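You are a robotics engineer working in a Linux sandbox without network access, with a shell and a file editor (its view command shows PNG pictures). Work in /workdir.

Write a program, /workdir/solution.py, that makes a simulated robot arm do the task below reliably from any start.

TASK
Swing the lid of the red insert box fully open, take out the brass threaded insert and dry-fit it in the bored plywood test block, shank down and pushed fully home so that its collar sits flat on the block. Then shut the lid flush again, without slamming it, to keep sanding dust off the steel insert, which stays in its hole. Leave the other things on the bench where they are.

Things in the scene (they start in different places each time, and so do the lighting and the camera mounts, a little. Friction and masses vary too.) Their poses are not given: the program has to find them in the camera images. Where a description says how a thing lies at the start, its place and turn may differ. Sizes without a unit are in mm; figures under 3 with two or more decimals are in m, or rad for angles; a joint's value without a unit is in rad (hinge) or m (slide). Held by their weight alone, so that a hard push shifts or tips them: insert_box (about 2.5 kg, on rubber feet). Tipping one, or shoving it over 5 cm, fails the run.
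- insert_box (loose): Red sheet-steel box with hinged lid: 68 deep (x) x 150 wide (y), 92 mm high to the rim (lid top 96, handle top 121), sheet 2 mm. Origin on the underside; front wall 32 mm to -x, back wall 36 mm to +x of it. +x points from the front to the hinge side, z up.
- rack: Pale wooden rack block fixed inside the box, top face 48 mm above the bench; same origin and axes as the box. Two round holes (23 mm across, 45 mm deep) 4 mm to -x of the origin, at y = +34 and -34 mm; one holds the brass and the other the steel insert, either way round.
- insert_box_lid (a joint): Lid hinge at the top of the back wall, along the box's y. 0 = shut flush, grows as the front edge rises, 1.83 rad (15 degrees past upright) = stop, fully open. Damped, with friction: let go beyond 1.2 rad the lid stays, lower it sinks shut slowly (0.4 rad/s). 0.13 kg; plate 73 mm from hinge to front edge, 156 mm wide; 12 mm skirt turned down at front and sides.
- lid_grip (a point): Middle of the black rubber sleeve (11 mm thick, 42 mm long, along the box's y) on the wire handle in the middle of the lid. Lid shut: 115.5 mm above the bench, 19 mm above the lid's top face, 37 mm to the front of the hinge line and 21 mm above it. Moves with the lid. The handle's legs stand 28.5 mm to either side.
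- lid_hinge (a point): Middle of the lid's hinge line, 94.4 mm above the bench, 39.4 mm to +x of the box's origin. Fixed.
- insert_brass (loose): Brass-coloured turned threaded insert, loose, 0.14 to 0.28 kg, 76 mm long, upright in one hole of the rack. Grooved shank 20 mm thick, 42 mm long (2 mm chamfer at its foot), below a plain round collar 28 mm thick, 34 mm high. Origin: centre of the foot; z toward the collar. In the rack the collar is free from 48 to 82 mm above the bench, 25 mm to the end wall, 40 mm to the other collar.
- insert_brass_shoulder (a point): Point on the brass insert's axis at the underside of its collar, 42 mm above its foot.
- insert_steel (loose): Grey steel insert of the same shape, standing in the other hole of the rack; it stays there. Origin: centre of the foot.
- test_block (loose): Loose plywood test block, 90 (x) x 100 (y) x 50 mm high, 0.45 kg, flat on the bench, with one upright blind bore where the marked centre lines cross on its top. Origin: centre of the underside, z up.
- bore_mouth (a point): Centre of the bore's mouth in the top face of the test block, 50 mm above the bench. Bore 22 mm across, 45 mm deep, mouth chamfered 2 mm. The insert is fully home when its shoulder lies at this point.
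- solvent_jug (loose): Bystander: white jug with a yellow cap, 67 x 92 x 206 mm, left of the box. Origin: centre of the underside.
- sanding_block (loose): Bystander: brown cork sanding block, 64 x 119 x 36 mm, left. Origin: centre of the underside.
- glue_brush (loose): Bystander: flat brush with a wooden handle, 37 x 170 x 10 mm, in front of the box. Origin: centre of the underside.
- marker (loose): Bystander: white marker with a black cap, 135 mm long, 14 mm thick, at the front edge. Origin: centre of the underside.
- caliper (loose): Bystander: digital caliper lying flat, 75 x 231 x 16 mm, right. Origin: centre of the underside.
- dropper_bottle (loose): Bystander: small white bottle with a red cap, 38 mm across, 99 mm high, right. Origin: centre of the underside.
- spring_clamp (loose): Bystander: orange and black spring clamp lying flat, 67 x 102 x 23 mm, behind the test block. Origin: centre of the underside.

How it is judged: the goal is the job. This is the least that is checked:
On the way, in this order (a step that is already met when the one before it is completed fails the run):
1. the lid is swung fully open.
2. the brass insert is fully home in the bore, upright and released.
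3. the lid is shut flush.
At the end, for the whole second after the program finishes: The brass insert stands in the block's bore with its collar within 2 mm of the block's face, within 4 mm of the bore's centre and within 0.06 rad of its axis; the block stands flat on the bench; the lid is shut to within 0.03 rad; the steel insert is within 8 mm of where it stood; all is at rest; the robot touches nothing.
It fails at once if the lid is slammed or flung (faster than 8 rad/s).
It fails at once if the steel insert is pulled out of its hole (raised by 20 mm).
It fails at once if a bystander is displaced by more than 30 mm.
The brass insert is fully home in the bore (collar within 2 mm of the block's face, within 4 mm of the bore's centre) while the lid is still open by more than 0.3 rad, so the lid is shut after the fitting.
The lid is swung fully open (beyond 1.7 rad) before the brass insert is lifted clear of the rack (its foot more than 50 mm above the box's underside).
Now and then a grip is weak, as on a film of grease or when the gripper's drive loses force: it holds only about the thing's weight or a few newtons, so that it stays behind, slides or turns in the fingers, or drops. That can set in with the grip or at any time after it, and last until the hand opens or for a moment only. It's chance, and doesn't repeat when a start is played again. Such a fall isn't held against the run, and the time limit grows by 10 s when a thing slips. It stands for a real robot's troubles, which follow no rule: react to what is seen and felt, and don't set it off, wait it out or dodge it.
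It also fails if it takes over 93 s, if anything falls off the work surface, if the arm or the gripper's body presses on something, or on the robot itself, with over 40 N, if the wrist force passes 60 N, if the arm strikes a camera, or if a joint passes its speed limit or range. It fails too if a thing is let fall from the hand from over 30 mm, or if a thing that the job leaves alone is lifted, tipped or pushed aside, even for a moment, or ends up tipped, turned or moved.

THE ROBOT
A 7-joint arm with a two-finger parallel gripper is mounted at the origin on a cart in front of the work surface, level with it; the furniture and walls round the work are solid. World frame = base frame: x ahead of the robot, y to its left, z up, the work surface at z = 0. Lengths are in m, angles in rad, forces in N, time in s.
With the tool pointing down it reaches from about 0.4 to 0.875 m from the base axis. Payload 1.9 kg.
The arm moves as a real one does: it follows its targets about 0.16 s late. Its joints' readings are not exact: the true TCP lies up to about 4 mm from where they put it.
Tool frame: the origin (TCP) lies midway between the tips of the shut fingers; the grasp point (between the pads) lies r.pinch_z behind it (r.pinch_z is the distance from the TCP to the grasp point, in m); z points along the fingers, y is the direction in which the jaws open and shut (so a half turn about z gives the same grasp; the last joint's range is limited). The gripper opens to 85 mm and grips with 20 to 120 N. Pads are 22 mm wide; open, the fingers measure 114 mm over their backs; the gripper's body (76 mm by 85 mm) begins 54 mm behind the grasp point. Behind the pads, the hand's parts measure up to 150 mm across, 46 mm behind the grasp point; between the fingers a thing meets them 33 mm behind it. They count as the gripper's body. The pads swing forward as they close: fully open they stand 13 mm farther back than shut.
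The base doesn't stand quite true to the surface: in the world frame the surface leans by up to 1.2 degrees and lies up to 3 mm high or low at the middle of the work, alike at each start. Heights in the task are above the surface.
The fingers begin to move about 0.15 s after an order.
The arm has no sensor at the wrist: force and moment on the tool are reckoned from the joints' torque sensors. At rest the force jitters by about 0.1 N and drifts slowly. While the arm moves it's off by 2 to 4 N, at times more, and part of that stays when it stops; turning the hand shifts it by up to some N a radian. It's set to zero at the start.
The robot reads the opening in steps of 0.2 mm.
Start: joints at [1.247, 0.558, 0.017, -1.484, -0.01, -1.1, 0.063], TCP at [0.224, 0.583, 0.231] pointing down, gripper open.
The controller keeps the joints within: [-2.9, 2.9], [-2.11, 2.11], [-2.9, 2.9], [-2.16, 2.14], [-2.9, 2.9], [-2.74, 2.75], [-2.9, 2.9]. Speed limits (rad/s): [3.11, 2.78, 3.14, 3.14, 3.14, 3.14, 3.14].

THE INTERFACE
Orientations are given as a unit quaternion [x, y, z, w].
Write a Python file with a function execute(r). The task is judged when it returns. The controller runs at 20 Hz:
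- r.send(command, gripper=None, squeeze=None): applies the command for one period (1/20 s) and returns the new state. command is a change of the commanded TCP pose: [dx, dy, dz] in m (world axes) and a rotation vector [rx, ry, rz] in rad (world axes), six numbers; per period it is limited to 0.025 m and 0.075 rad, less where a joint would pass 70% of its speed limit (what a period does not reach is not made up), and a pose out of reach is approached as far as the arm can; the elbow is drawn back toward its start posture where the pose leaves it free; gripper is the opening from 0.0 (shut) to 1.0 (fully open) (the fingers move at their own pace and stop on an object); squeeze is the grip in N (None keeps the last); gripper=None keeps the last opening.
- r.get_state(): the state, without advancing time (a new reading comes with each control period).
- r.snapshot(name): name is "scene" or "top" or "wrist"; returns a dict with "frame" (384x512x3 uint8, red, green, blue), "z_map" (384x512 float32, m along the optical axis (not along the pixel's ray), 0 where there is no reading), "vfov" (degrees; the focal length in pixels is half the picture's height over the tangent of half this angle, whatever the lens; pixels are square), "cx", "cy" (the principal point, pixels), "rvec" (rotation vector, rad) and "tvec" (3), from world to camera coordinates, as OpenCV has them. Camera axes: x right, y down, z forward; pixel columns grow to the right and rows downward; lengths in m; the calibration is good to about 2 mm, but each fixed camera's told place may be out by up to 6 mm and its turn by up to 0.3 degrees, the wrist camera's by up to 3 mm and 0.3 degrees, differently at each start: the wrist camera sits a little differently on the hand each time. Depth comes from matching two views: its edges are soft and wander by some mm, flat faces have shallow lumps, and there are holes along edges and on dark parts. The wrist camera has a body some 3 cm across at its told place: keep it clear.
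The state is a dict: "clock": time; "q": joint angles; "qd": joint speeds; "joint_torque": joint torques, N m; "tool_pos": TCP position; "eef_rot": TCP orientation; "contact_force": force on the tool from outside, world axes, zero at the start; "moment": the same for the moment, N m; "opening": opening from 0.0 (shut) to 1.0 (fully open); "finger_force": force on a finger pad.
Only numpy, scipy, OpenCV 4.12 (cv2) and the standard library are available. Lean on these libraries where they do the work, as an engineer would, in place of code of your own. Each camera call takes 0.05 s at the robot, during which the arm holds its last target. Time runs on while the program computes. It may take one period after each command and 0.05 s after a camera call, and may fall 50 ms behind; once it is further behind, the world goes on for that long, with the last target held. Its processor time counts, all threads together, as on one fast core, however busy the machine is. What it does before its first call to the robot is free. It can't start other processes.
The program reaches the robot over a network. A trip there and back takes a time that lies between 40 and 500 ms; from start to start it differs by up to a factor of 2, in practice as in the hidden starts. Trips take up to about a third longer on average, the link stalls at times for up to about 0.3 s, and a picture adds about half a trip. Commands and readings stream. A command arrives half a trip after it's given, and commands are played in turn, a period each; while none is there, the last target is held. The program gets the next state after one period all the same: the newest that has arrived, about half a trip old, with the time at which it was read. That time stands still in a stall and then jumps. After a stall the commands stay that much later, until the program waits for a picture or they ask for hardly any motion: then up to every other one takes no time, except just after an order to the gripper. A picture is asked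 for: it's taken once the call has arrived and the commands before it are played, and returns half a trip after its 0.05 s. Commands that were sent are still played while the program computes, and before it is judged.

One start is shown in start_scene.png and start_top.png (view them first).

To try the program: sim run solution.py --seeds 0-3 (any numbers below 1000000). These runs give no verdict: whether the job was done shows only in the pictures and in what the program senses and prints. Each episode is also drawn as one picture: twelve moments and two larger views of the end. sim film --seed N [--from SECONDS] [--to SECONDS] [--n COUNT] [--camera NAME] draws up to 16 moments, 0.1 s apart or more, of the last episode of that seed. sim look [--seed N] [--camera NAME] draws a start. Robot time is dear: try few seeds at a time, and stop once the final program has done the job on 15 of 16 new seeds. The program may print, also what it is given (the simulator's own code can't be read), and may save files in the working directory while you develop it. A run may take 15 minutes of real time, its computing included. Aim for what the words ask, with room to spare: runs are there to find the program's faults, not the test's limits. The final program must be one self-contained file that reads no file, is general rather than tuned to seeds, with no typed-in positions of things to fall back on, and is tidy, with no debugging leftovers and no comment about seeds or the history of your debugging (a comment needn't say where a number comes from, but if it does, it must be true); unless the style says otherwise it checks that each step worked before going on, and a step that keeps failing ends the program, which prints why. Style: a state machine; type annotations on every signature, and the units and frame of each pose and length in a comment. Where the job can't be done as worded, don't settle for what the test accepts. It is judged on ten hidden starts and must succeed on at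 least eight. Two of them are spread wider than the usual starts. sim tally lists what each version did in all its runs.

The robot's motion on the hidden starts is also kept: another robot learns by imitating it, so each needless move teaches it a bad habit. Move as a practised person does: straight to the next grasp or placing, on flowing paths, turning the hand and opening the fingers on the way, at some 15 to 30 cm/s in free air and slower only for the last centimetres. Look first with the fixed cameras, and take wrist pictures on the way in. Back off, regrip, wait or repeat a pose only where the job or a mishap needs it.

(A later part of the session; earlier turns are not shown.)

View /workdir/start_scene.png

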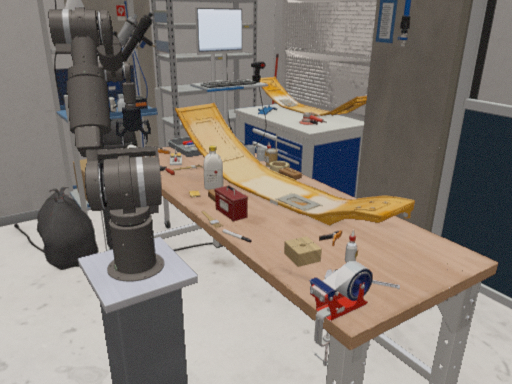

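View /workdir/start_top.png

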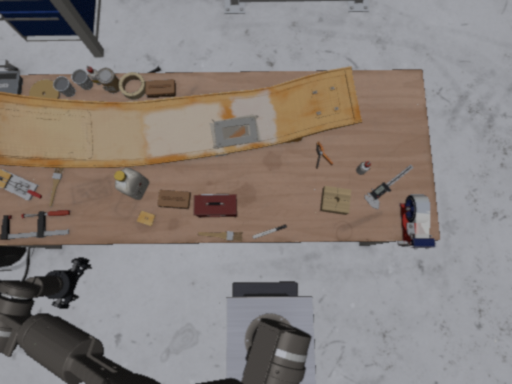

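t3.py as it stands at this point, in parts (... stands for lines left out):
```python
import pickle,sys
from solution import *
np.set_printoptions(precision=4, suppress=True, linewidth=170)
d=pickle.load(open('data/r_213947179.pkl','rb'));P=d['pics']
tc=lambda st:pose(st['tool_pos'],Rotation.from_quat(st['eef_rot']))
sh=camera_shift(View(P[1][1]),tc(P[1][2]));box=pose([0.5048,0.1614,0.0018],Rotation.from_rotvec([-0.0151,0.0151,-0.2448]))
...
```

```bash
cd /workdir; cat > solution.py <<'E'
"""Open the insert box, dry-fit the brass insert in the test block, and shut the box.

Units are m, rad, s and N throughout. A pose takes its own frame to the frame named in its comment.
  world   the robot's base: x ahead, y left, z up
  bench   z = 0 on the work surface, z along its normal
  box     origin on the underside, x from the front to the hinge, z up
  bore    origin at the centre of the bore's mouth, x and y along the centre lines, z up
  insert  origin at the centre of the foot, z toward the collar
  tool    origin at the TCP, z along the fingers, y along the jaws, the camera on the +x side
"""
from __future__ import annotations

from collections import Counter, deque
from enum import Enum
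from typing import Any, Callable

import cv2
import numpy as np
from scipy.optimize import least_squares
from scipy.spatial.transform import RigidTransform as Pose
from scipy.spatial.transform import Rotation, Slerp

Array = np.ndarray
Guard = Callable[[], bool]

# The robot.
PERIOD = 0.05  # s
STROKE = 0.085  # m, full opening of the jaws
SHOULDER = np.array([0.0, 0.0, 0.3014])  # m, world
UPPER_ARM, FOREARM = 0.5098, 0.3957  # m
WRIST = np.array([0.0, 0.0, -0.3224])  # m, tool
REACH = (0.45, 0.885)  # m, comfortable distances from shoulder to wrist
SQUEEZE = 20.0  # N; light, so that a blocked insert slides in the pads before the wrist is overloaded
FAST, NEAR, SLOW = 0.28, 0.13, 0.06  # m/s: free air, passing a picture, last centimetres

# The box.
HINGE = np.array([0.0394, 0.0, 0.0944])  # m, box
SLEEVE = np.array([-0.037, 0.0, 0.0211])  # m from the hinge, box axes, lid shut
SKIRT_EDGE = np.array([-0.073, 0.0, -0.0104])  # m from the hinge, box axes, lid shut
LID_SIZE = (0.076, 0.156)  # m
LID_TOP, RIM = 0.096, 0.092  # m, box z
LID_STOP, LID_STAYS = 1.83, 1.25  # rad: fully open; open enough to stay when let go
SEATS = np.array([[-0.004, 0.034, 0.006], [-0.004, -0.034, 0.006]])  # m, box: the inserts' feet
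LID_END = 0.112  # m, box |y| at which the fingers pass the end of the open lid
CAGE_GAP = 0.014  # m, jaw opening that holds the handle's sleeve loosely

# The insert and the block.
SHANK_RADIUS, COLLAR_RADIUS = 0.010, 0.014  # m
SHANK_LENGTH, INSERT_LENGTH = 0.042, 0.076  # m
GRIP_POINT = np.array([0.0, 0.0, 0.062])  # m, insert
COLLAR_GAP = 0.038  # m, jaw opening that passes between the collar and its neighbours
BLOCK_SIZE = (0.090, 0.100)  # m
BLOCK_HEIGHT = 0.050  # m
HOME_TOLERANCE = 0.0015  # m, between the collar and the block's face

# Boxes that enclose the hand: low and high corners (m, tool), and the clearance each needs (m).
HAND_PARTS = (
    ((-0.011, 0.019, -0.048), (0.011, 0.032, -0.001), 0.001),
    ((-0.011, -0.032, -0.048), (0.011, -0.019, -0.001), 0.001),
    ((-0.020, -0.066, -0.100), (0.020, 0.066, -0.048), 0.004),
    ((-0.038, -0.043, -0.230), (0.038, 0.043, -0.073), 0.005),
    ((0.030, -0.040, -0.175), (0.085, 0.020, -0.125), 0.015),
    ((-0.060, -0.060, -0.380), (0.060, 0.060, -0.230), 0.020),
)


class Halt(Exception):
    """The job cannot go on; the message says why."""


# ---------------------------------------------------------------- geometry

def pose(position: Any = (0.0, 0.0, 0.0), rotation: Rotation | None = None) -> Pose:
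    """Pose from a position (m) and a rotation, both in the same parent frame."""
    return Pose.from_components(np.asarray(position, float), Rotation.identity() if rotation is None else rotation)


def hand_down(heading: float = 0.0, tilt: float = 0.0) -> Rotation:
    """Tool pointing down, its camera at `heading` about z, its wrist leaning by `tilt` toward +x."""
    return Rotation.from_euler("xzy", [np.pi, heading, tilt])


def shortest_turn(start: Any, end: Any) -> Rotation:
    """The least rotation that takes direction `start` to direction `end`."""
    return Rotation.align_vectors(end, start)[0]


def z_axis(frame: Pose) -> Array:
    """A frame's z direction in its parent frame."""
    return frame.as_matrix()[:3, 2]


def on_lid(point: Any, angle: float) -> Array:
    """Where a point of the lid (m from the hinge, lid shut) is at a lid angle (m, box)."""
    return HINGE + Rotation.from_euler("y", angle).apply(point)


def wrist_reach(tcp: Pose) -> float:
    """Distance (m) from shoulder to wrist at a tool pose (world)."""
    return float(np.linalg.norm(tcp.apply(WRIST) - SHOULDER))


def within_reach(tcp: Pose) -> bool:
    """Whether the arm, elbow up, takes a tool pose (world) with its wrist joints well inside their ranges."""
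    x, y, z = tcp.apply(WRIST) - SHOULDER
    span = wrist_reach(tcp)
    if not REACH[0] - 0.015 < span < REACH[1]:
        return False
    bend = np.arccos((span**2 + FOREARM**2 - UPPER_ARM**2) / (2 * span * FOREARM))
    forearm = Rotation.from_euler("yz", [np.arctan2(np.hypot(x, y), z) + bend, np.arctan2(y, x)])
    roll, pitch, spin = (forearm.inv() * tcp.rotation * Rotation.from_euler("z", np.pi)).as_euler("ZYZ")
    return bool(abs(roll) < 2.0 and 0.2 < pitch < 2.45 and abs(spin) < 2.2)


def hand_is_clear(tcp: Pose, obstacles: Array) -> bool:
    """Whether the hand at `tcp` (bench) keeps off the surface and off the obstacle points (m, bench)."""
    matrix = tcp.as_matrix()
    points = (obstacles - matrix[:3, 3]) @ matrix[:3, :3]
    for low, high, margin in HAND_PARTS:
        lowest = matrix[2, 3] + np.minimum(matrix[2, :3] * low, matrix[2, :3] * high).sum()
        inside = ((points > np.subtract(low, margin)) & (points < np.add(high, margin))).all(axis=1)
        if lowest < margin + 0.002 or inside.sum() > 2:
            return False
    return True


def insert_distance(points: Array, foot: Array, axis: Array) -> Array:
    """Signed distance (m) from points to the insert's surface; all arguments share one frame."""
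    offset = points - foot
    height = offset @ axis
    radius = np.sqrt(np.maximum((offset**2).sum(axis=-1) - height**2, 0.0))
    parts = []
    for part_radius, bottom in ((SHANK_RADIUS, 0.0), (COLLAR_RADIUS, SHANK_LENGTH)):
        side, end = radius - part_radius, np.maximum(bottom - height, height - INSERT_LENGTH)
        parts.append(np.hypot(np.maximum(side, 0), np.maximum(end, 0)) + np.minimum(np.maximum(side, end), 0))
    return np.minimum(*parts)


# ---------------------------------------------------------------- perception

class View:
    """One colour and depth picture with the pose of its camera."""

    def __init__(self, shot: dict[str, Any], mount_error: Any = (0.0, 0.0, 0.0)) -> None:
        """`mount_error` (m, camera axes) is the camera's true place relative to its told one."""
        self.rgb: Array = shot["frame"]
        self.depth: Array = shot["z_map"]  # m along the optical axis
        self.focal = float(0.5 * len(self.depth) / np.tan(np.radians(shot["vfov"]) / 2))  # pixels
        self.centre = np.array([shot["cx"], shot["cy"]])  # pixels
        self.camera = pose(shot["tvec"], Rotation.from_rotvec(shot["rvec"])).inv() * pose(mount_error)  # world

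    def cloud(self, frame: Pose) -> Array:
        """Every pixel's point (m) in `frame` (world); NaN where there is no reading."""
        lens = np.array([[self.focal, 0, self.centre[0]], [0, self.focal, self.centre[1]], [0, 0, 1]])
        matrix = (frame.inv() * self.camera).as_matrix()[:3]
        matrix[:, :3] = matrix[:, :3] @ np.linalg.inv(lens)
        depth = np.where(self.depth > 0, self.depth, np.float32(np.nan))
        rows, columns = np.indices(depth.shape, dtype=np.float32, sparse=True)
        return cv2.transform(cv2.merge([columns * depth, rows * depth, depth]), matrix)

    def project(self, frame: Pose, points: Array) -> Array:
        """Pixels (column, row) of points (m) given in `frame` (world)."""
        matrix = (self.camera.inv() * frame).as_matrix()
        seen = points @ matrix[:3, :3].T + matrix[:3, 3]
        return seen[..., :2] / seen[..., 2:] * self.focal + self.centre

    def grey(self) -> Array:
        """The picture's brightness."""
        return cv2.cvtColor(self.rgb, cv2.COLOR_RGB2GRAY).astype(np.float32)

    def tints(self) -> tuple[Array, Array]:
        """Green and blue as shares of red, per pixel."""
        red, green, blue = cv2.split(cv2.blur(self.rgb.astype(np.float32), (3, 3)) + 1)
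        return green / red, blue / red


def sample(image: Array, pixels: Array) -> Array:
    """An image's values at a two-dimensional array of pixels (column, row)."""
    return cv2.remap(image, pixels.astype(np.float32), None, cv2.INTER_LINEAR)


def grid_search(score: Callable[[Array], Array], steps: Any, counts: Any) -> tuple[Array, float]:
    """The best parameters about zero and their score: a grid of +-`counts` steps, then a finer one."""
    best, value = np.zeros(len(steps)), 0.0
    for step, count in ((np.array(steps), counts), (np.array(steps) / 4, [4] * len(steps))):
        trials = best + step * np.mgrid[tuple(slice(-n, n + 1) for n in count)].reshape(len(steps), -1).T
        values = score(trials)
        best, value = trials[values.argmax()], float(values.max())
    return best, value


def measure_mount_error(view: View, tcp: Pose) -> Array:
    """The wrist camera's offset (m, camera axes), from the outline of the open pads at `tcp` (world)."""
    inner, outer, tip, base, side = 0.0435, 0.051, -0.013, -0.0475, 0.0103  # m, tool
    edges = [((-side, inner, tip), (-side, inner, tip - 0.015), (-1, 0, 0)),  # start, end, brighter side
             ((side, inner, tip), (-side, inner, tip), (0, 0, 1)),
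             ((side, -inner, tip), (0, -inner, tip), (0, 0, 1))]
    for s in (1, -1):
        edges += [((side, s * inner, tip), (side, s * outer, tip), (0, 0, 1)),
                  ((side, s * outer, tip), (side, s * outer, tip - 0.008), (0, s, 0)),
                  ((side, s * (inner + 0.0015), base), (side, s * outer, base), (0, 0, -1))]
    start, end, brighter = np.array(edges).swapaxes(0, 1)
    first, last, beside = (view.project(tcp, p) for p in (start, end, start + 0.001 * brighter))
    normal = (last - first)[:, ::-1] * [1, -1]
    normal *= (np.sign((normal * (beside - first)).sum(axis=1)) / np.linalg.norm(normal, axis=1))[:, None]
    points, normal = np.linspace(start, end, 7)[1:-1].reshape(-1, 3), np.tile(normal, (5, 1))
    grey = cv2.GaussianBlur(view.grey(), (0, 0), 1)

    def contrast(shifts: Array) -> Array:
        pixels = view.project(tcp, points + shifts[:, None])
        step = sample(grey, pixels + normal) - sample(grey, pixels - normal)
        return (np.sign(step) * np.sqrt(np.abs(step))).mean(axis=1)

    shift, quality = grid_search(contrast, [0.001] * 3, [6] * 3)  # m, tool
    return -(view.camera.rotation.inv() * tcp.rotation).apply(shift) if quality > 3.0 else np.zeros(3)


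def fit_bench(view: View) -> Pose:
    """The bench frame (world), from the bench-coloured points near z = 0."""
    points, colours = view.cloud(pose())[::3, ::3], view.rgb[::3, ::3] + 1.0
    near = (np.abs(points - [0.69, 0.0, 0.0]) < [0.31, 0.6, 0.03]).all(axis=-1)
    points, colours = points[near], colours[near] / colours[near].sum(axis=1, keepdims=True)
    points = points[np.abs(colours - np.median(colours[points[:, 0] < 0.65], axis=0)).sum(axis=1) < 0.025]
    terms, keep = np.c_[points[:, :2], np.ones(len(points))], points[:, 0] < 0.65
    for _ in range(6):
        plane = np.linalg.lstsq(terms[keep], points[keep, 2], rcond=None)[0]
        error = np.abs(terms @ plane - points[:, 2])
        keep = error < 3 * np.median(error[keep])
    return pose([0, 0, plane[2]], shortest_turn([0, 0, 1], [-plane[0], -plane[1], 1]))


def find_slab(cloud: Array, centre: Any, half_size: Any, size: tuple[float, float]) -> Pose | None:
    """The level rectangle of `size` (m), short side along x, within a region (m) of the cloud's frame."""
    inside = cv2.inRange(np.nan_to_num(cloud, nan=9.0), np.subtract(centre, half_size), np.add(centre, half_size))
    kernel = np.ones((3, 3), np.uint8)
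    solid = cv2.morphologyEx(cv2.morphologyEx(inside, cv2.MORPH_CLOSE, kernel), cv2.MORPH_OPEN, kernel)
    _, labels, stats, _ = cv2.connectedComponentsWithStats(solid)
    best, least = None, 0.035
    for label in np.flatnonzero(stats[1:, cv2.CC_STAT_AREA] > 150) + 1:
        points = cloud[(labels == label) & (inside > 0)]
        middle, (width, length), degrees = cv2.minAreaRect(np.ascontiguousarray(points[:, :2]))
        misfit = np.abs(np.sort([width, length]) - size).sum()
        if misfit < least:
            yaw = (degrees + 90 * (width > length) + 90) % 180 - 90
            least = misfit
            best = pose([*middle, np.median(points[:, 2])], Rotation.from_euler("z", yaw, degrees=True))
    return best


def locate_shut_box(view: View, box: Pose) -> Pose | None:
    """Refine the box's pose (world): height and yaw from the lid, place from the handle's black sleeve."""
    lid = find_slab(view.cloud(box), [0, 0, LID_TOP], [0.07, 0.11, 0.012], LID_SIZE)
    if lid is None:
        return None
    level = box * lid * pose([0, 0, HINGE[2] + SLEEVE[2] - LID_TOP])  # world, near the sleeve's middle
    grid = np.moveaxis(np.mgrid[-0.018:0.018:0.0005, -0.035:0.035:0.0005, 0:1][..., 0], 0, -1)  # m, level
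    pixels = view.project(level, grid)
    red, depth = sample(view.rgb, pixels)[..., 0], cv2.remap(view.depth, pixels.astype(np.float32), None, 0)
    on_hand = (depth > 0) & (depth < np.median(depth) - 0.04)
    dark = (red < 0.5 * (np.median(red) + np.percentile(red, 5))) & ~on_hand
    dark = cv2.morphologyEx(dark.astype(np.uint8), cv2.MORPH_OPEN, np.ones((9, 9), np.uint8))
    count, labels, stats, _ = cv2.connectedComponentsWithStats(dark)
    if count < 2:
        return None
    sleeve = grid[labels == 1 + stats[1:, cv2.CC_STAT_AREA].argmax()]
    across = np.median(sleeve[np.abs(sleeve[:, 1]) < 0.012, 0])
    along = sleeve[:, 1].mean() if abs(np.ptp(sleeve[:, 1]) - 0.043) < 0.004 else 0.0
    return level * pose(np.array([across, along, 0.0]) - HINGE - SLEEVE)


def lid_points(view: View, box: Pose, radii: tuple[float, float]) -> Array:
    """Red points above the rim as (x, z) from the hinge (m, box axes), between two radii (m)."""
    points = view.cloud(box)[::2, ::2][view.tints()[0][::2, ::2] < 0.7] - HINGE
    radius = np.hypot(points[:, 0], points[:, 2])
    return points[(np.abs(points[:, 1]) < 0.07) & (points[:, 2] > -0.004) & (radius > radii[0]) & (radius < radii[1])][:, ::2]


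def lid_angle_by_face(view: View, box: Pose) -> float | None:
    """The lid's angle from the slope of its outer face, which must be in view."""
    points = lid_points(view, box, (0.015, 0.064))
    if len(points) < 150:
        return None
    line = cv2.fitLine((1000 * points).astype(np.float32), cv2.DIST_WELSCH, 2.0, 0.01, 0.001).ravel()
    along = line[:2] * np.sign(line[:2] @ line[2:])
    return float(np.arctan2(along[1], -along[0]))


def lid_angle_by_edge(view: View, box: Pose) -> float | None:
    """The lid's angle from the place of its front skirt, for a view from above."""
    points = lid_points(view, box, (0.069, 0.080))
    if len(points) < 50:
        return None
    skirt_middle = 0.06  # rad by which the skirt's middle trails the lid's plane
    return float(np.median(np.arctan2(points[:, 1], -points[:, 0]))) + skirt_middle


def locate_bore(view: View, bore: Pose) -> Pose | None:
    """Refine the bore's pose (world): height from the block's face, place from its centre lines."""
    cloud = view.cloud(bore)
    around = cloud[::2, ::2][np.hypot(cloud[::2, ::2, 0], cloud[::2, ::2, 1]) < 0.04, 2]
    around = around[np.abs(around) < 0.015]
    if len(around) < 100:
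        return None
    height = np.median(around)  # m, bore
    face = cv2.morphologyEx((np.abs(cloud[..., 2] - height) < 0.003).astype(np.uint8), cv2.MORPH_CLOSE, np.ones((3, 3)))
    lines = cv2.morphologyEx(np.log(view.grey() + 10), cv2.MORPH_BLACKHAT, np.ones((5, 5)))
    lines = cv2.GaussianBlur(np.minimum(lines, 0.3) * cv2.erode(face, np.ones((3, 3))), (0, 0), 1.0)
    marks = np.outer([1, 1j, -1, -1j], np.linspace(0.018, 0.040, 9)).ravel()  # m, bore, as x + iy

    def darkness(trials: Array) -> Array:
        spots = trials[:, :1] + 1j * trials[:, 1:2] + np.exp(1j * trials[:, 2:]) * marks
        return sample(lines, view.project(bore, np.dstack([spots.real, spots.imag, np.full(spots.shape, height)]))).mean(axis=1)

    (x, y, yaw), quality = grid_search(darkness, [0.0013, 0.0013, 0.04], [14, 14, 4])
    return bore * pose([x, y, height], Rotation.from_euler("z", yaw)) if quality > 0.04 else None


def brass_pixels(view: View, blue_limit: float) -> Array:
    """Mask of the pixels that are yellow, and less blue than wood is."""
    green, blue = view.tints()
    return (blue < blue_limit) & (green > 0.66) & (green < 1.0) & (view.rgb[..., 0] > 35)


def fit_insert(view: View, mask: Array, guess: Pose, stiffness: float = 0.002) -> tuple[Pose, float]:
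    """Fit the insert's shape to a mask's depth and outline: its pose (world) and the share that fits.

    `stiffness` (m per rad) draws the axis toward that of `guess` (world).
    """
    cloud, eye = view.cloud(guess), guess.inv().apply(view.camera.translation)  # m, guessed insert frame
    mask = cv2.morphologyEx(mask.astype(np.uint8), cv2.MORPH_CLOSE, np.ones((5, 5)))
    core = (cv2.erode(mask, np.ones((5, 5))) > 0) & (view.depth > 0)
    if core.sum() < 60:
        return guess, 0.0
    surface = cloud[core][:: max(1, core.sum() // 250)].astype(float)
    nearest = cv2.erode(np.where(view.depth > 0, view.depth, np.float32(9)), np.ones((7, 7)))
    unhidden = nearest > cv2.erode(np.where(core, view.depth, np.float32(9)), np.ones((13, 13))) - 0.003
    border = (mask > cv2.erode(mask, cv2.getStructuringElement(cv2.MORPH_CROSS, (3, 3)))) & (view.depth > 0)
    rays = cloud[border & unhidden] - eye
    rays = rays[:: max(1, len(rays) // 60)]
    rays /= np.linalg.norm(rays, axis=1, keepdims=True)
    distance = np.linalg.norm(surface.mean(axis=0) - eye)
    outline = eye + rays[:, None] * (distance + np.arange(-0.04, 0.075, 0.003))[:, None]

    def placed(x: Array) -> tuple[Array, Array]:
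        axis = np.array([x[3], x[4], 1.0]) / np.hypot(1.0, np.hypot(x[3], x[4]))
        return GRIP_POINT + x[:3] - GRIP_POINT[2] * axis, axis

    def misfit(x: Array) -> Array:
        foot, axis = placed(x)
        grazing = insert_distance(outline, foot, axis).min(axis=1)
        return np.r_[insert_distance(surface, foot, axis), 2 * grazing, stiffness * x[3:]]

    result = least_squares(misfit, np.zeros(5), loss="soft_l1", f_scale=0.0007, x_scale=[0.01] * 3 + [0.3] * 2,
                           ftol=1e-3, gtol=None, max_nfev=25)
    foot, axis = placed(result.x)
    return guess * pose(foot, shortest_turn([0, 0, 1], axis)), float(np.mean(np.abs(result.fun) < 0.002))


def track_insert(view: View, brass: Array, guess: Pose, margin: float) -> Pose | None:
    """The insert's pose (world) if it is seen within `margin` (m) of `guess` (world)."""
    near = brass.copy()
    near[brass] = insert_distance(view.cloud(guess)[brass], np.zeros(3), np.array([0.0, 0.0, 1.0])) < margin
    _, labels = cv2.connectedComponents(brass.astype(np.uint8))
    if near.sum() < 100:
        return None
    found, quality = fit_insert(view, labels == np.bincount(labels[near]).argmax(), guess)
    return found if quality > 0.7 else None


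def search_insert(view: View, brass: Array, bench: Pose) -> Pose | None:
    """The insert's pose (world) wherever and however it lies in a view; `bench` is in the world frame."""
    cloud = view.cloud(bench)
    raised = brass & ~(cloud[..., 2] < 0.003) & ~(cloud[..., 2] > 0.19)
    _, labels, stats, _ = cv2.connectedComponentsWithStats(raised.astype(np.uint8))
    best, best_quality = None, 0.75
    for label in np.flatnonzero(stats[1:, cv2.CC_STAT_AREA] > 200) + 1:
        mask = labels == label
        points = cloud[(cv2.erode(mask.astype(np.uint8), np.ones((5, 5))) > 0) & (view.depth > 0)].astype(float)
        if len(points) < 60:
            continue
        middle = np.median(points, axis=0)
        spread, directions = np.linalg.eigh(np.cov(points.T))
        if not 0.006**2 < spread[2] < 0.035**2:
            continue
        sight = middle - bench.inv().apply(view.camera.translation)
        centre = middle + 0.008 * sight / np.linalg.norm(sight)  # m, bench: behind the seen surface
        for axis, height in ((directions[:, 2], 0.045), (-directions[:, 2], 0.045), ([0, 0, 1], 0.068)):
            guess = bench * pose(centre, shortest_turn([0, 0, 1], axis)) * pose([0, 0, -height])
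            found, quality = fit_insert(view, mask, guess)
            if quality > best_quality:
                best, best_quality = found, quality
    return best


# ---------------------------------------------------------------- motion

class Arm:
    """Streams tool poses. A moving average rounds the corners, so that successive moves flow together."""

    WEIGHTS = np.hanning(9)[1:-1] / 4

    def __init__(self, robot: Any) -> None:
        self.robot = robot
        self.state: dict[str, Any] = robot.get_state()
        self.goal = self.sent = self.tcp  # world: the path's newest pose; the pose last commanded
        self.window: deque[Pose] = deque([self.goal] * 7, 7)  # world, before smoothing
        self.past: deque[Pose] = deque([self.goal] * 11, 11)  # world, after smoothing
        self.trim = np.zeros(6)  # m and rad, world axes: offsets the lag due to joint friction
        self.trimming = True
        self.fresh = True  # False while the link is stalled
        self.jaws = STROKE  # m, ordered opening
        self.forces: deque[Array] = deque([self.state["contact_force"]] * 6, 6)  # N, world axes

    @property
    def tcp(self) -> Pose:
        """The tool's measured pose (world)."""
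        return pose(self.state["tool_pos"], Rotation.from_quat(self.state["eef_rot"]))

    @property
    def opening(self) -> float:
        """The jaws' measured opening (m)."""
        return self.state["opening"] * STROKE

    def step(self, goal: Pose) -> None:
        """Extend the path by one period to `goal` (world)."""
        self.goal = goal
        self.window.append(goal)
        window = Pose.concatenate(list(self.window))
        smooth = pose(self.WEIGHTS @ window.translation, window.rotation.mean(self.WEIGHTS))
        self.past.append(smooth)
        shift = smooth.translation + self.trim[:3] - self.sent.translation
        turn = (Rotation.from_rotvec(self.trim[3:]) * smooth.rotation * self.sent.rotation.inv()).as_rotvec()
        scale = max(1.0, np.linalg.norm(shift) / 0.02, np.linalg.norm(turn) / 0.07)
        shift, turn, clock = shift / scale, turn / scale, self.state["clock"]
        self.state = self.robot.send(np.r_[shift, turn], gripper=self.jaws / STROKE, squeeze=SQUEEZE)
        self.sent = pose(self.sent.translation + shift, Rotation.from_rotvec(turn) * self.sent.rotation)
        self.fresh = self.state["clock"] > clock
        if self.fresh:
            self.forces.append(self.state["contact_force"])
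            if self.trimming:
                self._update_trim()

    def _update_trim(self) -> None:
        """On slow stretches, integrate the tool's distance from the path it should be on by now."""
        due, tcp = Pose.concatenate(list(self.past)[:-3]), self.tcp
        errors = np.c_[due.translation - tcp.translation, (due.rotation * tcp.rotation.inv()).as_rotvec()]
        if np.linalg.norm((errors[-1] - errors[-2]) * [1, 1, 1, 0.15, 0.15, 0.15]) > 0.14 * PERIOD:
            self.trim *= 0.8
            return
        errors = np.linspace(errors[:-1], errors[1:], 12).reshape(-1, 6)
        error = errors[np.linalg.norm(errors * [1, 1, 1, 0.1, 0.1, 0.1], axis=1).argmin()]
        self.trim[:3] += 0.12 * np.clip(error[:3], -0.008, 0.008)
        self.trim[3:] += 0.05 * np.clip(error[3:], -0.02, 0.02)

    def move(self, goal: Pose, speed: float = FAST, guard: Guard | None = None, turn_rate: float = 1.1) -> bool:
        """Go straight to `goal` (world) at up to `speed` (m/s) and `turn_rate` (rad/s); True if `guard` fired."""
        start = self.goal
        shift, turn = goal.translation - start.translation, (goal.rotation * start.rotation.inv()).magnitude()
        count = max(1, round(max(np.linalg.norm(shift) / speed, turn / turn_rate) / PERIOD))
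        shares = np.arange(1, count + 1) / count
        for share, rotation in zip(shares, Slerp([0, 1], Rotation.concatenate([start.rotation, goal.rotation]))(shares)):
            self.step(pose(start.translation + share * shift, rotation))
            while guard and speed < NEAR and not self.fresh:
                self.step(self.goal)
            if guard and guard():
                return True
        return False

    def hold(self, seconds: float, guard: Guard | None = None) -> bool:
        """Stay at the path's end; True if `guard` fired."""
        for _ in range(round(seconds / PERIOD)):
            self.step(self.goal)
            if guard and guard():
                return True
        return False

    def stop_here(self) -> None:
        """After a contact, drop the part of the path that the tool has not yet covered."""
        self.goal = pose(self.state["tool_pos"], self.past[-1].rotation)
        self.window.extend([self.goal] * len(self.window))
        self.past.extend([self.goal] * len(self.past))

    def contact_guard(self, direction: Array, limit: float) -> Guard:
        """A guard that fires when the force along `direction` (world) has risen by `limit` (N) and stays."""
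        zero = np.median(self.forces, axis=0)

        def pressed() -> bool:
            before, now = ((self.forces[i] - zero) @ direction for i in (-2, -1))
            return bool(min(before, now) > limit or now > 2.5 * limit)

        return pressed


# ---------------------------------------------------------------- the job

class Step(Enum):
    """The states of the job; each value names the method that carries it out."""

    SURVEY = "survey"
    SWING_LID = "swing_lid"
    LOOK_IN_BOX = "look_in_box"
    PUSH_LID = "push_lid"
    TAKE_FROM_RACK = "take_from_rack"
    AIM = "aim"
    SEAT = "seat"
    RELEASE = "release"
    FIND_INSERT = "find_insert"
    PICK_UP = "pick_up"
    SHUT_LID = "shut_lid"
    DONE = "done"


class Job:
    """The state machine. Each state checks its result and returns the next state."""

    MAX_VISITS = 5
    TIME_LIMIT = 88.0  # s

    def __init__(self, robot: Any) -> None:
        self.robot = robot
        self.arm = Arm(robot)
        self.trouble = "none"
        self.bench = self.box = self.bore = self.insert = pose()  # world; measured before use
        self.held = pose()  # tool: the insert in the fingers
        self.mount = pose()  # tool: the wrist camera
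        self.mount_error = np.zeros(3)  # m, camera axes
        self.scenery = np.zeros((0, 3))  # m, bench: points of whatever stands on the bench
        self.sighting = np.zeros((0, 3))  # m, bench: the same, as last seen around a stray insert
        self.lid = 0.0  # rad
        self.blue_limit = 0.0  # blue as a share of red, below which a pixel may be brass

    def run(self) -> None:
        """Step through the states until the job is done or cannot go on."""
        step, visits = Step.SURVEY, Counter()
        try:
            while step is not Step.DONE:
                visits[step] += 1
                if visits[step] > self.MAX_VISITS or self.arm.state["clock"] > self.TIME_LIMIT:
                    raise Halt(f"out of tries or time at {step.name}; last trouble: {self.trouble}")
                step = getattr(self, step.value)()
            print(f"Done at {self.arm.state['clock']:.1f} s.")
        except Halt as reason:
            self.arm.hold(0.4)
            print(f"Stopped: {reason}.")

    def retry(self, step: Step, trouble: str) -> Step:
        """Report a failed check and name the state that deals with it."""
        self.trouble = trouble
        print(f"{self.arm.state['clock']:.1f} s: {trouble}; on to {step.name}.")
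        return step

    def look(self) -> View:
        """Take a wrist picture."""
        return View(self.robot.snapshot("wrist"), self.mount_error)

    def tool_at(self, view: View) -> Pose:
        """The tool's pose (world) when a wrist picture was taken."""
        return view.camera * self.mount.inv()

    def over_box(self, point: Any, heading: float = 0.0, tilt: float = 0.0) -> Pose:
        """Tool pose (world) pointing down at a point (m, box)."""
        return self.box * pose(point, hand_down(heading, tilt))

    def raised(self, tcp: Pose, height: float) -> Pose:
        """A tool pose (world) moved by `height` (m) along the bench's normal."""
        return pose(height * z_axis(self.bench)) * tcp

    def at_height(self, tcp: Pose, height: float) -> Pose:
        """A tool pose (world) moved along the bench's normal to `height` (m, bench z)."""
        return self.raised(tcp, height - (self.bench.inv() * tcp).translation[2])

    def dropped(self) -> bool:
        """Whether the jaws have shut on nothing."""
        return self.arm.opening < 0.016

    def survey(self) -> Step:
        """Find the box and the block from above, and check the wrist camera against the fingers."""
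        top, shot = View(self.robot.snapshot("top")), self.robot.snapshot("wrist")
        self.mount_error = measure_mount_error(View(shot), self.arm.tcp)
        self.mount = self.arm.tcp.inv() * View(shot, self.mount_error).camera
        self.bench = fit_bench(top)
        cloud = top.cloud(self.bench)
        lid = find_slab(cloud, [0.6, 0.0, LID_TOP + 0.006], [0.3, 0.6, 0.022], LID_SIZE)
        face = find_slab(cloud, [0.6, 0.0, BLOCK_HEIGHT + 0.001], [0.3, 0.6, 0.009], BLOCK_SIZE)
        if lid is None or face is None:
            return self.retry(Step.SURVEY, f"the {'box' if lid is None else 'block'} is not seen from above")
        self.box = self.bench * lid * pose([-0.003, 0.0, -LID_TOP])
        self.bore = self.bench * face
        points = cloud.reshape(-1, 3)
        self.scenery = points[(points[:, 0] > 0.36) & (points[:, 2] > 0.012) & (points[:, 2] < 0.3)]
        return Step.SWING_LID

    def cage(self, angle: float, tilt: float, depth: float, lead: float = 0.0) -> Pose:
        """Tool pose (world) astride the sleeve: tips `depth` (m) past it, `lead` (m) toward the hinge side."""
        return self.over_box(on_lid(SLEEVE, angle), np.pi / 2, tilt) * pose([0.0, lead, depth])

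    def swing_lid(self) -> Step:
        """Swing the lid by its handle. The jaws leave the sleeve free to turn, since the box tips easily."""
        arm = self.arm
        entry, swing, lead = 0.011, 0.007, 0.002  # m, tool: tips past the sleeve; front pad against it
        first = next((t for t in np.arange(-0.35, 0.2, 0.02) if wrist_reach(self.cage(0, t, entry)) > REACH[0]), 0.2)
        last = next((t for t in np.arange(0.8, 0, -0.02) if wrist_reach(self.cage(LID_STOP, t, 0)) < REACH[1]), 0.0)
        end = min(LID_STOP, last + 1.32)  # beyond this the front finger's back would meet the lid

        arm.jaws = 0.024
        arm.move(self.cage(0, first, -0.105) * pose([0.015, 0, 0]))
        arm.move(self.cage(0, first, -0.065), NEAR)
        view = self.look()
        bench = fit_bench(view)
        level = bench.rotation * self.bench.rotation.inv()
        box = locate_shut_box(view, pose(self.box.translation, level * self.box.rotation))
        if box is None:
            return self.retry(Step.SWING_LID, "the shut lid and its handle are not seen")
        self.box, self.bore = box, pose(self.bore.translation, level * self.bore.rotation)
        self.bench = bench
        arm.move(self.cage(0, first, -0.015), NEAR)
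        blocked = arm.move(self.cage(0, first, entry), SLOW, guard := arm.contact_guard(z_axis(self.bench), 10.0))
        arm.jaws = CAGE_GAP
        if blocked or arm.move(self.cage(0, first, entry, lead), 0.01, guard):
            arm.stop_here()
            return self.retry(Step.SWING_LID, "the fingers met something on the way to the handle")

        def on_arc(angle: float, extra: float = 0.0) -> Pose:
            tilt = first + (last - first) * min(angle / end, 1.0) ** 1.3
            return self.cage(angle, tilt, np.interp(angle, [0.0, 0.35], [entry, swing]), lead + extra)

        for share in np.linspace(0, 1, 42)[1:]:
            arm.step(on_arc((end - 0.08) * (share + share**2 * (3 - 2 * share)) / 2))
        view = self.look()
        self.lid = lid_angle_by_face(view, self.box) or 0.0
        if self.lid > LID_STAYS:
            tcp = self.tool_at(view)
            behind = tcp.inv().apply(on_lid_world(self.box, self.lid))[1]
            extra = float(np.clip(-behind - lead, -0.005, 0.007))  # m, tool y: the model's drift over the swing
            arm.move(on_arc(end + 0.03, extra), 0.035)
            arm.hold(0.15)
        arm.move(arm.goal * pose([0.0, -0.002, -0.018]), 0.09)
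        arm.jaws = COLLAR_GAP
        arm.move(self.over_box([0.082, 0.0, 0.19], 1.25, 0.55 * last), 0.2, turn_rate=1.2)
        if self.lid <= LID_STAYS:
            arm.hold(self.lid / 0.3)
            return self.retry(Step.SWING_LID, "the handle slipped from the fingers and the lid sank back")
        arm.move(self.over_box([0.015, 0.0, 0.195], 0.25, 0.03), 0.2, turn_rate=1.3)
        return Step.LOOK_IN_BOX

    def look_in_box(self) -> Step:
        """On the way down, check that the lid is at its stop and tell the brass insert from the steel one."""
        self.arm.move(self.over_box([-0.012, 0.0, 0.165]), NEAR)
        self.arm.hold(0.1)
        view = self.look()
        cloud, blue = view.cloud(self.box), view.tints()[1]
        tops = [(np.hypot(cloud[..., 0] - x, cloud[..., 1] - y) < 0.016) & (np.abs(cloud[..., 2] - z - INSERT_LENGTH) < 0.004)
                for x, y, z in SEATS]
        tints = [np.median(blue[top]) if top.sum() > 100 else np.inf for top in tops]
        seat, found = SEATS[np.argmin(tints)], None
        if min(tints) < 0.7:
            self.blue_limit = min(tints) + 0.085
            found = track_insert(view, brass_pixels(view, self.blue_limit), self.box * pose(seat), 0.008)
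        if found is not None:
            self.box = self.box * pose((self.box.inv() * found).apply(GRIP_POINT) - GRIP_POINT - seat)
            self.insert = self.box * pose(seat)
        self.lid = lid_angle_by_edge(view, self.box) or 0.0
        if self.lid < LID_STAYS:
            self.arm.hold(self.lid / 0.3)
            return self.retry(Step.SWING_LID, "the lid did not stay open")
        if self.lid < LID_STOP - 0.06:
            return self.retry(Step.PUSH_LID, f"the lid stands at {self.lid:.2f} rad, short of its stop")
        if found is None:
            return self.retry(Step.LOOK_IN_BOX, "the brass insert is not seen in the rack")
        return Step.TAKE_FROM_RACK

    def push_lid(self) -> Step:
        """Push the lid on to its stop from the inside, with the sides of the fingers."""
        start, stop = (on_lid(SKIRT_EDGE, angle)[0] - 0.011 for angle in (self.lid, LID_STOP))  # m, box x
        self.arm.move(self.over_box([start - 0.01, 0.0, 0.15]), NEAR)
        self.arm.move(self.over_box([stop + 0.001, 0.0, 0.15]), SLOW)
        self.arm.hold(0.25)
        return Step.LOOK_IN_BOX

    def close_on(self, grasp: Pose) -> bool:
        """Finish the approach to `grasp` (world) and shut the jaws; False if something is in the way."""
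        arm = self.arm
        guard = arm.contact_guard(-z_axis(grasp), 8.0)
        if arm.move(grasp, SLOW, guard) or arm.hold(0.2, guard):
            arm.stop_here()
            return False
        arm.jaws, arm.trimming = 0.0, False
        self.held = grasp.inv() * self.insert
        # The pads swing forward as they shut: easing upward keeps them from pressing the insert down.
        arm.move(self.raised(grasp, 0.004), 0.016)
        return True

    def take_from_rack(self) -> Step:
        """Grip the collar with the jaws along the box, lift it out and carry it round the lid to the block."""
        arm = self.arm
        grasp = pose(self.insert.apply(GRIP_POINT), self.box.rotation * hand_down()) * pose([0, 0, 0.008])  # world
        arm.jaws = COLLAR_GAP
        arm.move(self.raised(grasp, 0.052), 0.16)
        arm.move(self.raised(grasp, 0.025), 0.1)
        if not self.close_on(grasp):
            arm.move(self.raised(grasp, 0.07), NEAR)
            return self.retry(Step.FIND_INSERT, "the fingers met something on the way to the collar")
        lost = arm.move(self.raised(grasp, SHANK_LENGTH), 0.1, self.dropped)
        arm.trimming = True
        lifted = self.raised(grasp, RIM + 0.025 - SEATS[0, 2])  # world; the margin allows for a slide in the pads
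        hover = self.over_bore(lifted.rotation, RIM + 0.025 - BLOCK_HEIGHT)  # world
        start, end = (self.box.inv().apply(p.translation) for p in (lifted, hover))  # m, box
        path = [lifted]
        corner = np.array([0.005, np.copysign(LID_END, end[1]), start[2]])  # m, box
        if (end[0] - start[0]) * abs(corner[1] - start[1]) > (corner[0] - start[0]) * abs(end[1] - start[1]):
            path.append(self.over_box(corner))
        back = path[-1].translation - hover.translation
        path.append(pose(back * min(1.0, 0.04 / np.linalg.norm(back))) * hover)
        if lost or any(arm.move(goal, FAST, self.dropped) for goal in path):
            return self.retry(Step.FIND_INSERT, "the insert slipped from the fingers")
        return Step.AIM

    def over_bore(self, near: Rotation, height: float) -> Pose:
        """Tool pose (world), turned least from `near`, with the foot upright `height` (m) over the bore."""
        rotation = shortest_turn(near.apply(z_axis(self.held)), z_axis(self.bore)) * near
        return pose(self.bore.apply([0, 0, height]) - rotation.apply(self.held.translation), rotation)

    def measure_fit(self) -> bool:
        """Measure the bore and the held insert in one picture, so that the camera's errors cancel."""
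        view = self.look()
        tcp, brass = self.tool_at(view), brass_pixels(view, self.blue_limit)
        insert = track_insert(view, brass, tcp * self.held, 0.012)
        if insert is None:
            insert = search_insert(view, brass & (view.depth < 0.23), self.bench)
        bore = locate_bore(view, self.bore)
        if insert is None or bore is None:
            return False
        self.held, self.bore = tcp.inv() * insert, bore
        return True

    def aim(self) -> Step:
        """Come in over the bore, measuring on the way."""
        lost = self.arm.move(self.over_bore(self.arm.goal.rotation, 0.045), NEAR, self.dropped)
        seen = not lost and self.measure_fit()
        if self.dropped():
            return self.retry(Step.FIND_INSERT, "the insert slipped from the fingers")
        if not seen:
            self.arm.hold(0.3)
            return self.retry(Step.AIM, "the bore or the held insert is not seen")
        return Step.SEAT

    def seat(self) -> Step:
        """Lower the shank into the bore and push until the collar meets the block."""
        arm = self.arm
        rotation = self.over_bore(arm.goal.rotation, 0.0).rotation
        stopped = arm.move(self.over_bore(rotation, 0.022), 0.1, self.dropped)
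        pressed = arm.contact_guard(z_axis(self.bore), 6.0)

        def guard() -> bool:
            return pressed() or self.dropped()

        # Height of the foot over the mouth (m) and speed (m/s): slow at the mouth and at the end.
        for height, speed in ((0.006, 0.04), (-0.005, 0.022), (0.006 - SHANK_LENGTH, SLOW), (-0.004 - SHANK_LENGTH, 0.015)):
            stopped = stopped or arm.move(self.over_bore(rotation, height), speed, guard)
        stopped = stopped or arm.hold(0.4, guard)
        if self.dropped():
            arm.move(self.raised(arm.goal, 0.04), NEAR)
            return self.retry(Step.FIND_INSERT, "the insert slipped from the fingers")
        arm.stop_here()
        if stopped and abs(self.collar_gap(arm.tcp * self.held)) < 2 * HOME_TOLERANCE:
            return Step.RELEASE
        arm.trimming = False
        arm.hold(0.2)
        seen = self.measure_fit()
        gap = self.collar_gap(arm.tcp * self.held)
        if seen and gap < 4 * HOME_TOLERANCE:
            return Step.RELEASE
        arm.move(self.raised(arm.goal, max(SHANK_LENGTH + 0.01 - gap, 0.01)), SLOW, self.dropped)
        arm.trimming = True
        return self.retry(Step.AIM, f"the collar stopped {1000 * gap:.0f} mm above the block")

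    def collar_gap(self, insert: Pose) -> float:
        """Height (m) of the shoulder of an insert (world) over the block's face."""
        return float((self.bore.inv() * insert).apply([0, 0, INSERT_LENGTH])[2]) - (INSERT_LENGTH - SHANK_LENGTH)

    def is_home(self, view: View, insert: Pose) -> bool:
        """Whether an insert (world) seen in `view` stands in the bore with its collar on the block."""
        self.bore = locate_bore(view, self.bore) or self.bore
        off_centre = np.linalg.norm((self.bore.inv() * insert).apply(GRIP_POINT)[:2])
        return bool(abs(self.collar_gap(insert)) < HOME_TOLERANCE and off_centre < 0.004)

    def release(self) -> Step:
        """Let go, and check the fit while drawing away."""
        arm = self.arm
        arm.jaws, arm.trimming = COLLAR_GAP + 0.006, False
        arm.hold(0.2)
        arm.move(arm.goal * pose([0, 0, -0.045]), 0.16)
        arm.trimming = True
        arm.move(self.raised(arm.goal, 0.015), NEAR)
        view = self.look()
        insert = track_insert(view, brass_pixels(view, self.blue_limit), self.bore * pose([0, 0, -SHANK_LENGTH]), 0.01)
        if insert is None or not self.is_home(view, insert):
            return self.retry(Step.FIND_INSERT, "the insert is not seen fully home")
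        return Step.SHUT_LID

    def travel(self, goal: Pose, height: float, guard: Guard | None = None) -> bool:
        """Go to `goal` (world) by way of `height` (m, bench z), turning the hand up there; True if `guard` fired."""
        arm = self.arm
        path = [self.at_height(arm.goal, height), self.at_height(goal, height), goal]
        if (goal.rotation * arm.goal.rotation.inv()).magnitude() > 1.5:
            middle = (path[0].translation + path[1].translation) / 2
            path.insert(1, pose(middle, hand_down(np.arctan2(middle[1], middle[0]))))
        return any(arm.move(waypoint, 0.22, guard, 0.8) for waypoint in path)

    def find_insert(self) -> Step:
        """Find an insert that is not where it should be, and wait until it lies still."""
        arm = self.arm
        arm.jaws, arm.trimming = COLLAR_GAP, True
        arm.hold(0.4)
        y = float(arm.goal.translation[1])
        lookouts = [None] + [self.bench * pose([x, y + aside, 0.23], hand_down())  # world
                             for x, aside in ((0.47, 0.0), (0.62, 0.0), (0.55, -0.2), (0.42, -0.2), (0.45, 0.2))]
        for lookout in lookouts:
            if lookout is not None:
                self.travel(lookout, 0.23)
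                arm.hold(0.4)
            view = self.look()
            found = search_insert(view, brass_pixels(view, self.blue_limit), self.bench)
            for _ in range(25):
                if found is None:
                    break
                if self.is_home(view, found):
                    return Step.SHUT_LID
                foot = (self.box.inv() * found).apply(GRIP_POINT) - GRIP_POINT  # m, box, if it stands upright
                if np.linalg.norm(SEATS - foot, axis=1).min() < 0.006 and z_axis(found) @ z_axis(self.box) > 0.98:
                    self.insert = self.box * pose(foot)
                    return Step.TAKE_FROM_RACK
                self.insert = found
                arm.hold(0.3)
                view = self.look()
                found = search_insert(view, brass_pixels(view, self.blue_limit), self.bench)
                if found and np.linalg.norm(found.apply(GRIP_POINT) - self.insert.apply(GRIP_POINT)) < 0.0015:
                    self.note_surroundings(view)
                    return Step.PICK_UP
        raise Halt("the brass insert is nowhere to be seen")

    def note_surroundings(self, view: View) -> None:
        """Keep what a wrist picture shows around the insert, leaving out the insert and the hand."""
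        own = cv2.dilate(brass_pixels(view, self.blue_limit).astype(np.uint8), np.ones((7, 7))) > 0
        cloud = view.cloud(self.bench)
        steady = np.abs(view.depth - cv2.medianBlur(view.depth, 5)) < 0.002
        past_hand = cv2.erode((~(view.cloud(self.tool_at(view))[..., 2] < 0.01)).astype(np.uint8), np.ones((9, 9))) > 0
        self.sighting = cloud[steady & past_hand & ~own & (cloud[..., 2] > 0.005)][::3]

    def obstacles(self) -> Array:
        """Points (m, bench) for the hand to keep off: the scenery, and the box as it stands open."""
        to_box = self.box.inv() * self.bench
        scenery = self.scenery[(np.abs(to_box.apply(self.scenery)[:, :2]) > [0.055, 0.095]).any(axis=1)]
        solid = np.mgrid[-0.032:0.036:18j, -0.075:0.075:39j, 0.02:RIM:19j].reshape(3, -1).T  # m, box
        walls = solid[(np.abs(solid[:, :2] - [0.002, 0.0]) > [0.033, 0.074]).any(axis=1) | (solid[:, 2] < 0.049)]
        lid = on_lid(np.mgrid[-0.078:0:16j, -0.078:0.078:32j, -0.01:0.002:3j].reshape(3, -1).T, LID_STOP)
        return np.vstack([scenery, to_box.inv().apply(np.vstack([walls, lid]))])

    def plan_pick(self) -> tuple[Pose, Rotation]:
        """A grasp (insert) on the stray insert's collar, and the tool's rotation (world) for fitting it."""
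        at_block = self.obstacles()
        at_insert = np.vstack([at_block, self.sighting])
        seated, options = self.bore * pose([0, 0, -SHANK_LENGTH]), []
        for pitch in np.radians([0, 15, 30, 45, 55, 65, 75, 90, -15, -30, -45, -55, -65, -75, -90]):
            depth = 0.008 - 0.004 * abs(np.sin(2 * pitch))  # m, tips past the grip point
            grip = pose(GRIP_POINT, hand_down(0.0, pitch)) * pose([0, 0, depth])  # insert
            grasps = [pose(rotation=Rotation.from_euler("z", a)) * grip for a in np.radians(np.arange(0, 360, 7.5))]
            fits = [fit for fit in (seated * grasp for grasp in grasps) if within_reach(fit)]  # world
            for grasp in grasps:
                tcp = self.insert * grasp
                if z_axis(tcp)[2] < -0.5 and within_reach(tcp):
                    options.append((np.arccos(-z_axis(tcp)[2]) ** 2 + pitch**2, grasp, fits))
        for _, grasp, fits in sorted(options, key=lambda option: option[0]):
            tcp = self.insert * grasp
            if fits and all(hand_is_clear(self.bench.inv() * tcp * pose([0, 0, -back]), at_insert) for back in (0.0, 0.03)):
                fits.sort(key=lambda fit: (fit.rotation * tcp.rotation.inv()).magnitude())
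                while fits and not hand_is_clear(self.bench.inv() * fits[0], at_block):
                    fits.pop(0)
                if fits:
                    return grasp, fits[0].rotation
        raise Halt("the insert lies where the hand cannot take it")

    def pick_up(self) -> Step:
        """Take a stray insert by its collar and bring it upright over the block."""
        arm = self.arm
        grasp, rotation = self.plan_pick()
        self.travel(self.insert * grasp * pose([0, 0, -0.05]), 0.2)
        arm.hold(0.4)
        view = self.look()
        found = track_insert(view, brass_pixels(view, self.blue_limit), self.insert, 0.012)
        if found is None:
            return self.retry(Step.FIND_INSERT, "the insert is no longer where it was seen")
        self.insert = found
        arm.move(found * grasp * pose([0, 0, -0.025]), SLOW)
        if not self.close_on(found * grasp):
            arm.move(arm.goal * pose([0, 0, -0.05]), NEAR)
            return self.retry(Step.FIND_INSERT, "the fingers met something on the way to the collar")
        lost = arm.move(self.raised(arm.goal, 0.04), 0.1, self.dropped)
        arm.trimming = True
        if lost or self.travel(self.over_bore(rotation, 0.08), 0.25, self.dropped):
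            return self.retry(Step.FIND_INSERT, "the insert slipped from the fingers")
        return Step.AIM

    def shut_lid(self) -> Step:
        """Guide the lid down with the shut fingertips, beside the handle; it sinks the last few mm itself."""
        arm = self.arm
        here = self.box.inv().apply(arm.goal.translation)  # m, box
        side = np.copysign(1.0, here[1])

        def behind_lid(angle: float, gap: float = 0.0) -> Pose:
            """Tool pose (world) with the fingertips' front edge `gap` (m) off the lid's outer face."""
            return self.over_box(on_lid([-0.058, side * 0.057, 0.0016 + gap], angle) + [0.011, 0.0, 0.0])

        arm.jaws = 0.0
        if self.lid > LID_STAYS:
            ready = behind_lid(self.lid, 0.016)
            if z_axis(arm.goal)[2] > -0.9 or abs(here[1]) < LID_END - 0.01:
                self.travel(ready, 0.2)
            else:
                x, _, z = self.box.inv().apply(ready.translation)
                arm.move(self.over_box([x + 0.003, side * (LID_END - 0.012), z]))
                arm.move(ready, 0.2)
        else:
            arm.move(behind_lid(self.lid, 0.02), NEAR)
        arm.move(behind_lid(self.lid), 0.1)
        guard = arm.contact_guard(z_axis(self.box), 10.0)
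        for angle in np.linspace(self.lid, 0.14, 9)[1:]:
            if arm.move(behind_lid(angle), SLOW, guard):
                arm.stop_here()
                break
        arm.hold(0.1)
        arm.move(self.over_box([-0.02, side * 0.045, 0.16]), 0.16)
        for _ in range(3):
            arm.hold(0.4)
            angle = lid_angle_by_face(self.look(), self.box)
            if angle is not None and angle < 0.02:
                return Step.DONE
        self.lid = LID_STOP if angle is None else angle
        return self.retry(Step.SHUT_LID, "the lid is not seen shut flush")


def on_lid_world(box: Pose, angle: float) -> Array:
    return box.apply(on_lid(SLEEVE, angle))


def execute(r: Any) -> None:
    """Entry point."""
    Job(r).run()
E
python3 - <<'E'
s=open('/workdir/solution.py').read()
s=s.replace('''            tcp = self.tool_at(view)
            behind = tcp.inv().apply(on_lid_world(self.box, self.lid))[1]
            extra = float(np.clip(-behind - lead, -0.005, 0.007))  # m, tool y: the model's drift over the swing
''','''            sleeve = (self.tool_at(view).inv() * self.box).apply(on_lid(SLEEVE, self.lid))  # m, tool
            extra = float(np.clip(-sleeve[1] - lead, -0.005, 0.007))  # m, tool y: the model's drift over the swing
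''').replace('''def on_lid_world(box: Pose, angle: float) -> Array:
    return box.apply(on_lid(SLEEVE, angle))


''','')
open('/workdir/solution.py','w').write(s)
E
cat > t4.py <<'E'
import pickle,time,glob
from solution import *
import solution as S
np.set_printoptions(precision=4, suppress=True, linewidth=170)
gs=S.grid_search
def g2(*a):
    r=gs(*a);print('   grid',r);return r
S.grid_search=g2
d=pickle.load(open('data/r_213947179.pkl','rb'));P=d['pics']
tc=lambda st:pose(st['tool_pos'],Rotation.from_quat(st['eef_rot']))
class Rb:
    def get_state(s):return P[0][2]
    def snapshot(s,n):return P[0 if n=='top' else 1][1]
j=Job(Rb());t=time.time();j.survey();print(time.time()-t,j.box.translation,j.bore.translation,j.mount.translation)
V=[View(p[1],j.mount_error) for p in P]
t=time.time();b=locate_shut_box(V[2],j.box);print(b.translation,time.time()-t)
print([lid_angle_by_face(V[i],b) for i in(2,3,4)],lid_angle_by_edge(V[5],b),lid_angle_by_edge(V[5],b*pose([.005,0,0])))
br=brass_pixels(V[5],.48);t=time.time();f=track_insert(V[5],br,b*pose(SEATS[1]),.008);print((b.inv()*f).apply(GRIP_POINT),z_axis(b.inv()*f),time.time()-t)
t=time.time();f=search_insert(V[5],br,j.bench);print((b.inv()*f).apply(GRIP_POINT),z_axis(b.inv()*f),time.time()-t)
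ims=[br]
for i in(6,7,8):
    T=j.tool_at(V[i]);br=brass_pixels(V[i],.48);ims.append(br);t=time.time()
    f=track_insert(V[i],br,T*pose([0,0,.054],hand_down()),.012);print(i,(T.inv()*f).translation,z_axis(T.inv()*f),time.time()-t, fit_insert(V[i],br,f)[1])
    t=time.time();k=locate_bore(V[i],j.bore);print(k.translation,(k.inv()*f).translation,time.time()-t)
cv2.imwrite('a.png',np.hstack(ims).astype('u1')*255)
print([within_reach(tc(l[0])) for l in d['log'][::20]])
E
python3 t4.py
```

View /workdir/a.png

```text
   grid (array([-0.0018,  0.0033, -0.0003]), 6.324428081512451)
0.03289341926574707 [0.5077 0.1594 0.0054] [ 0.497  -0.2458  0.0603] [ 0.0686 -0.0237 -0.1427]
[0.5052 0.1629 0.0017] 0.007577180862426758
[-0.008511935360729694, -0.006136896088719368, 1.7630250453948975] 1.8009093568595418 1.732820679614886
[-0.0008 -0.0343  0.0679] [0.0807 0.0751 0.9939] 0.016978025436401367
[-0.0009 -0.0343  0.0678] [0.0992 0.0929 0.9907] 0.10344862937927246
6 [-0.0042 -0.0014  0.0537] [ 0.027   0.0021 -0.9996] 0.019476890563964844 0.1044776119402985
   grid (array([ 0.0026,  0.0023, -0.05  ]), 0.11633045226335526)
[ 0.4996 -0.2437  0.0567] [-0.011   0.079   0.0723] 0.03006434440612793
7 [-0.004  -0.0012  0.0539] [ 0.0198  0.0015 -0.9998] 0.01666402816772461 0.851063829787234
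   grid (array([ 0.0029,  0.0013, -0.05  ]), 0.10579542815685272)
[ 0.4999 -0.2447  0.0564] [-0.0002  0.0014  0.0122] 0.014849185943603516
8 [-0.0041 -0.0003  0.0538] [ 0.0236 -0.0111 -0.9997] 0.019382476806640625 0.9481865284974094
   grid (array([ 0.0019,  0.0019, -0.05  ]), 0.11731266975402832)
[ 0.4989 -0.244   0.0562] [-0.0031  0.0005 -0.0126] 0.01534128189086914
[True, True, True, True, True, True, True, True, True, True, True, True, True, True, True, True]
```

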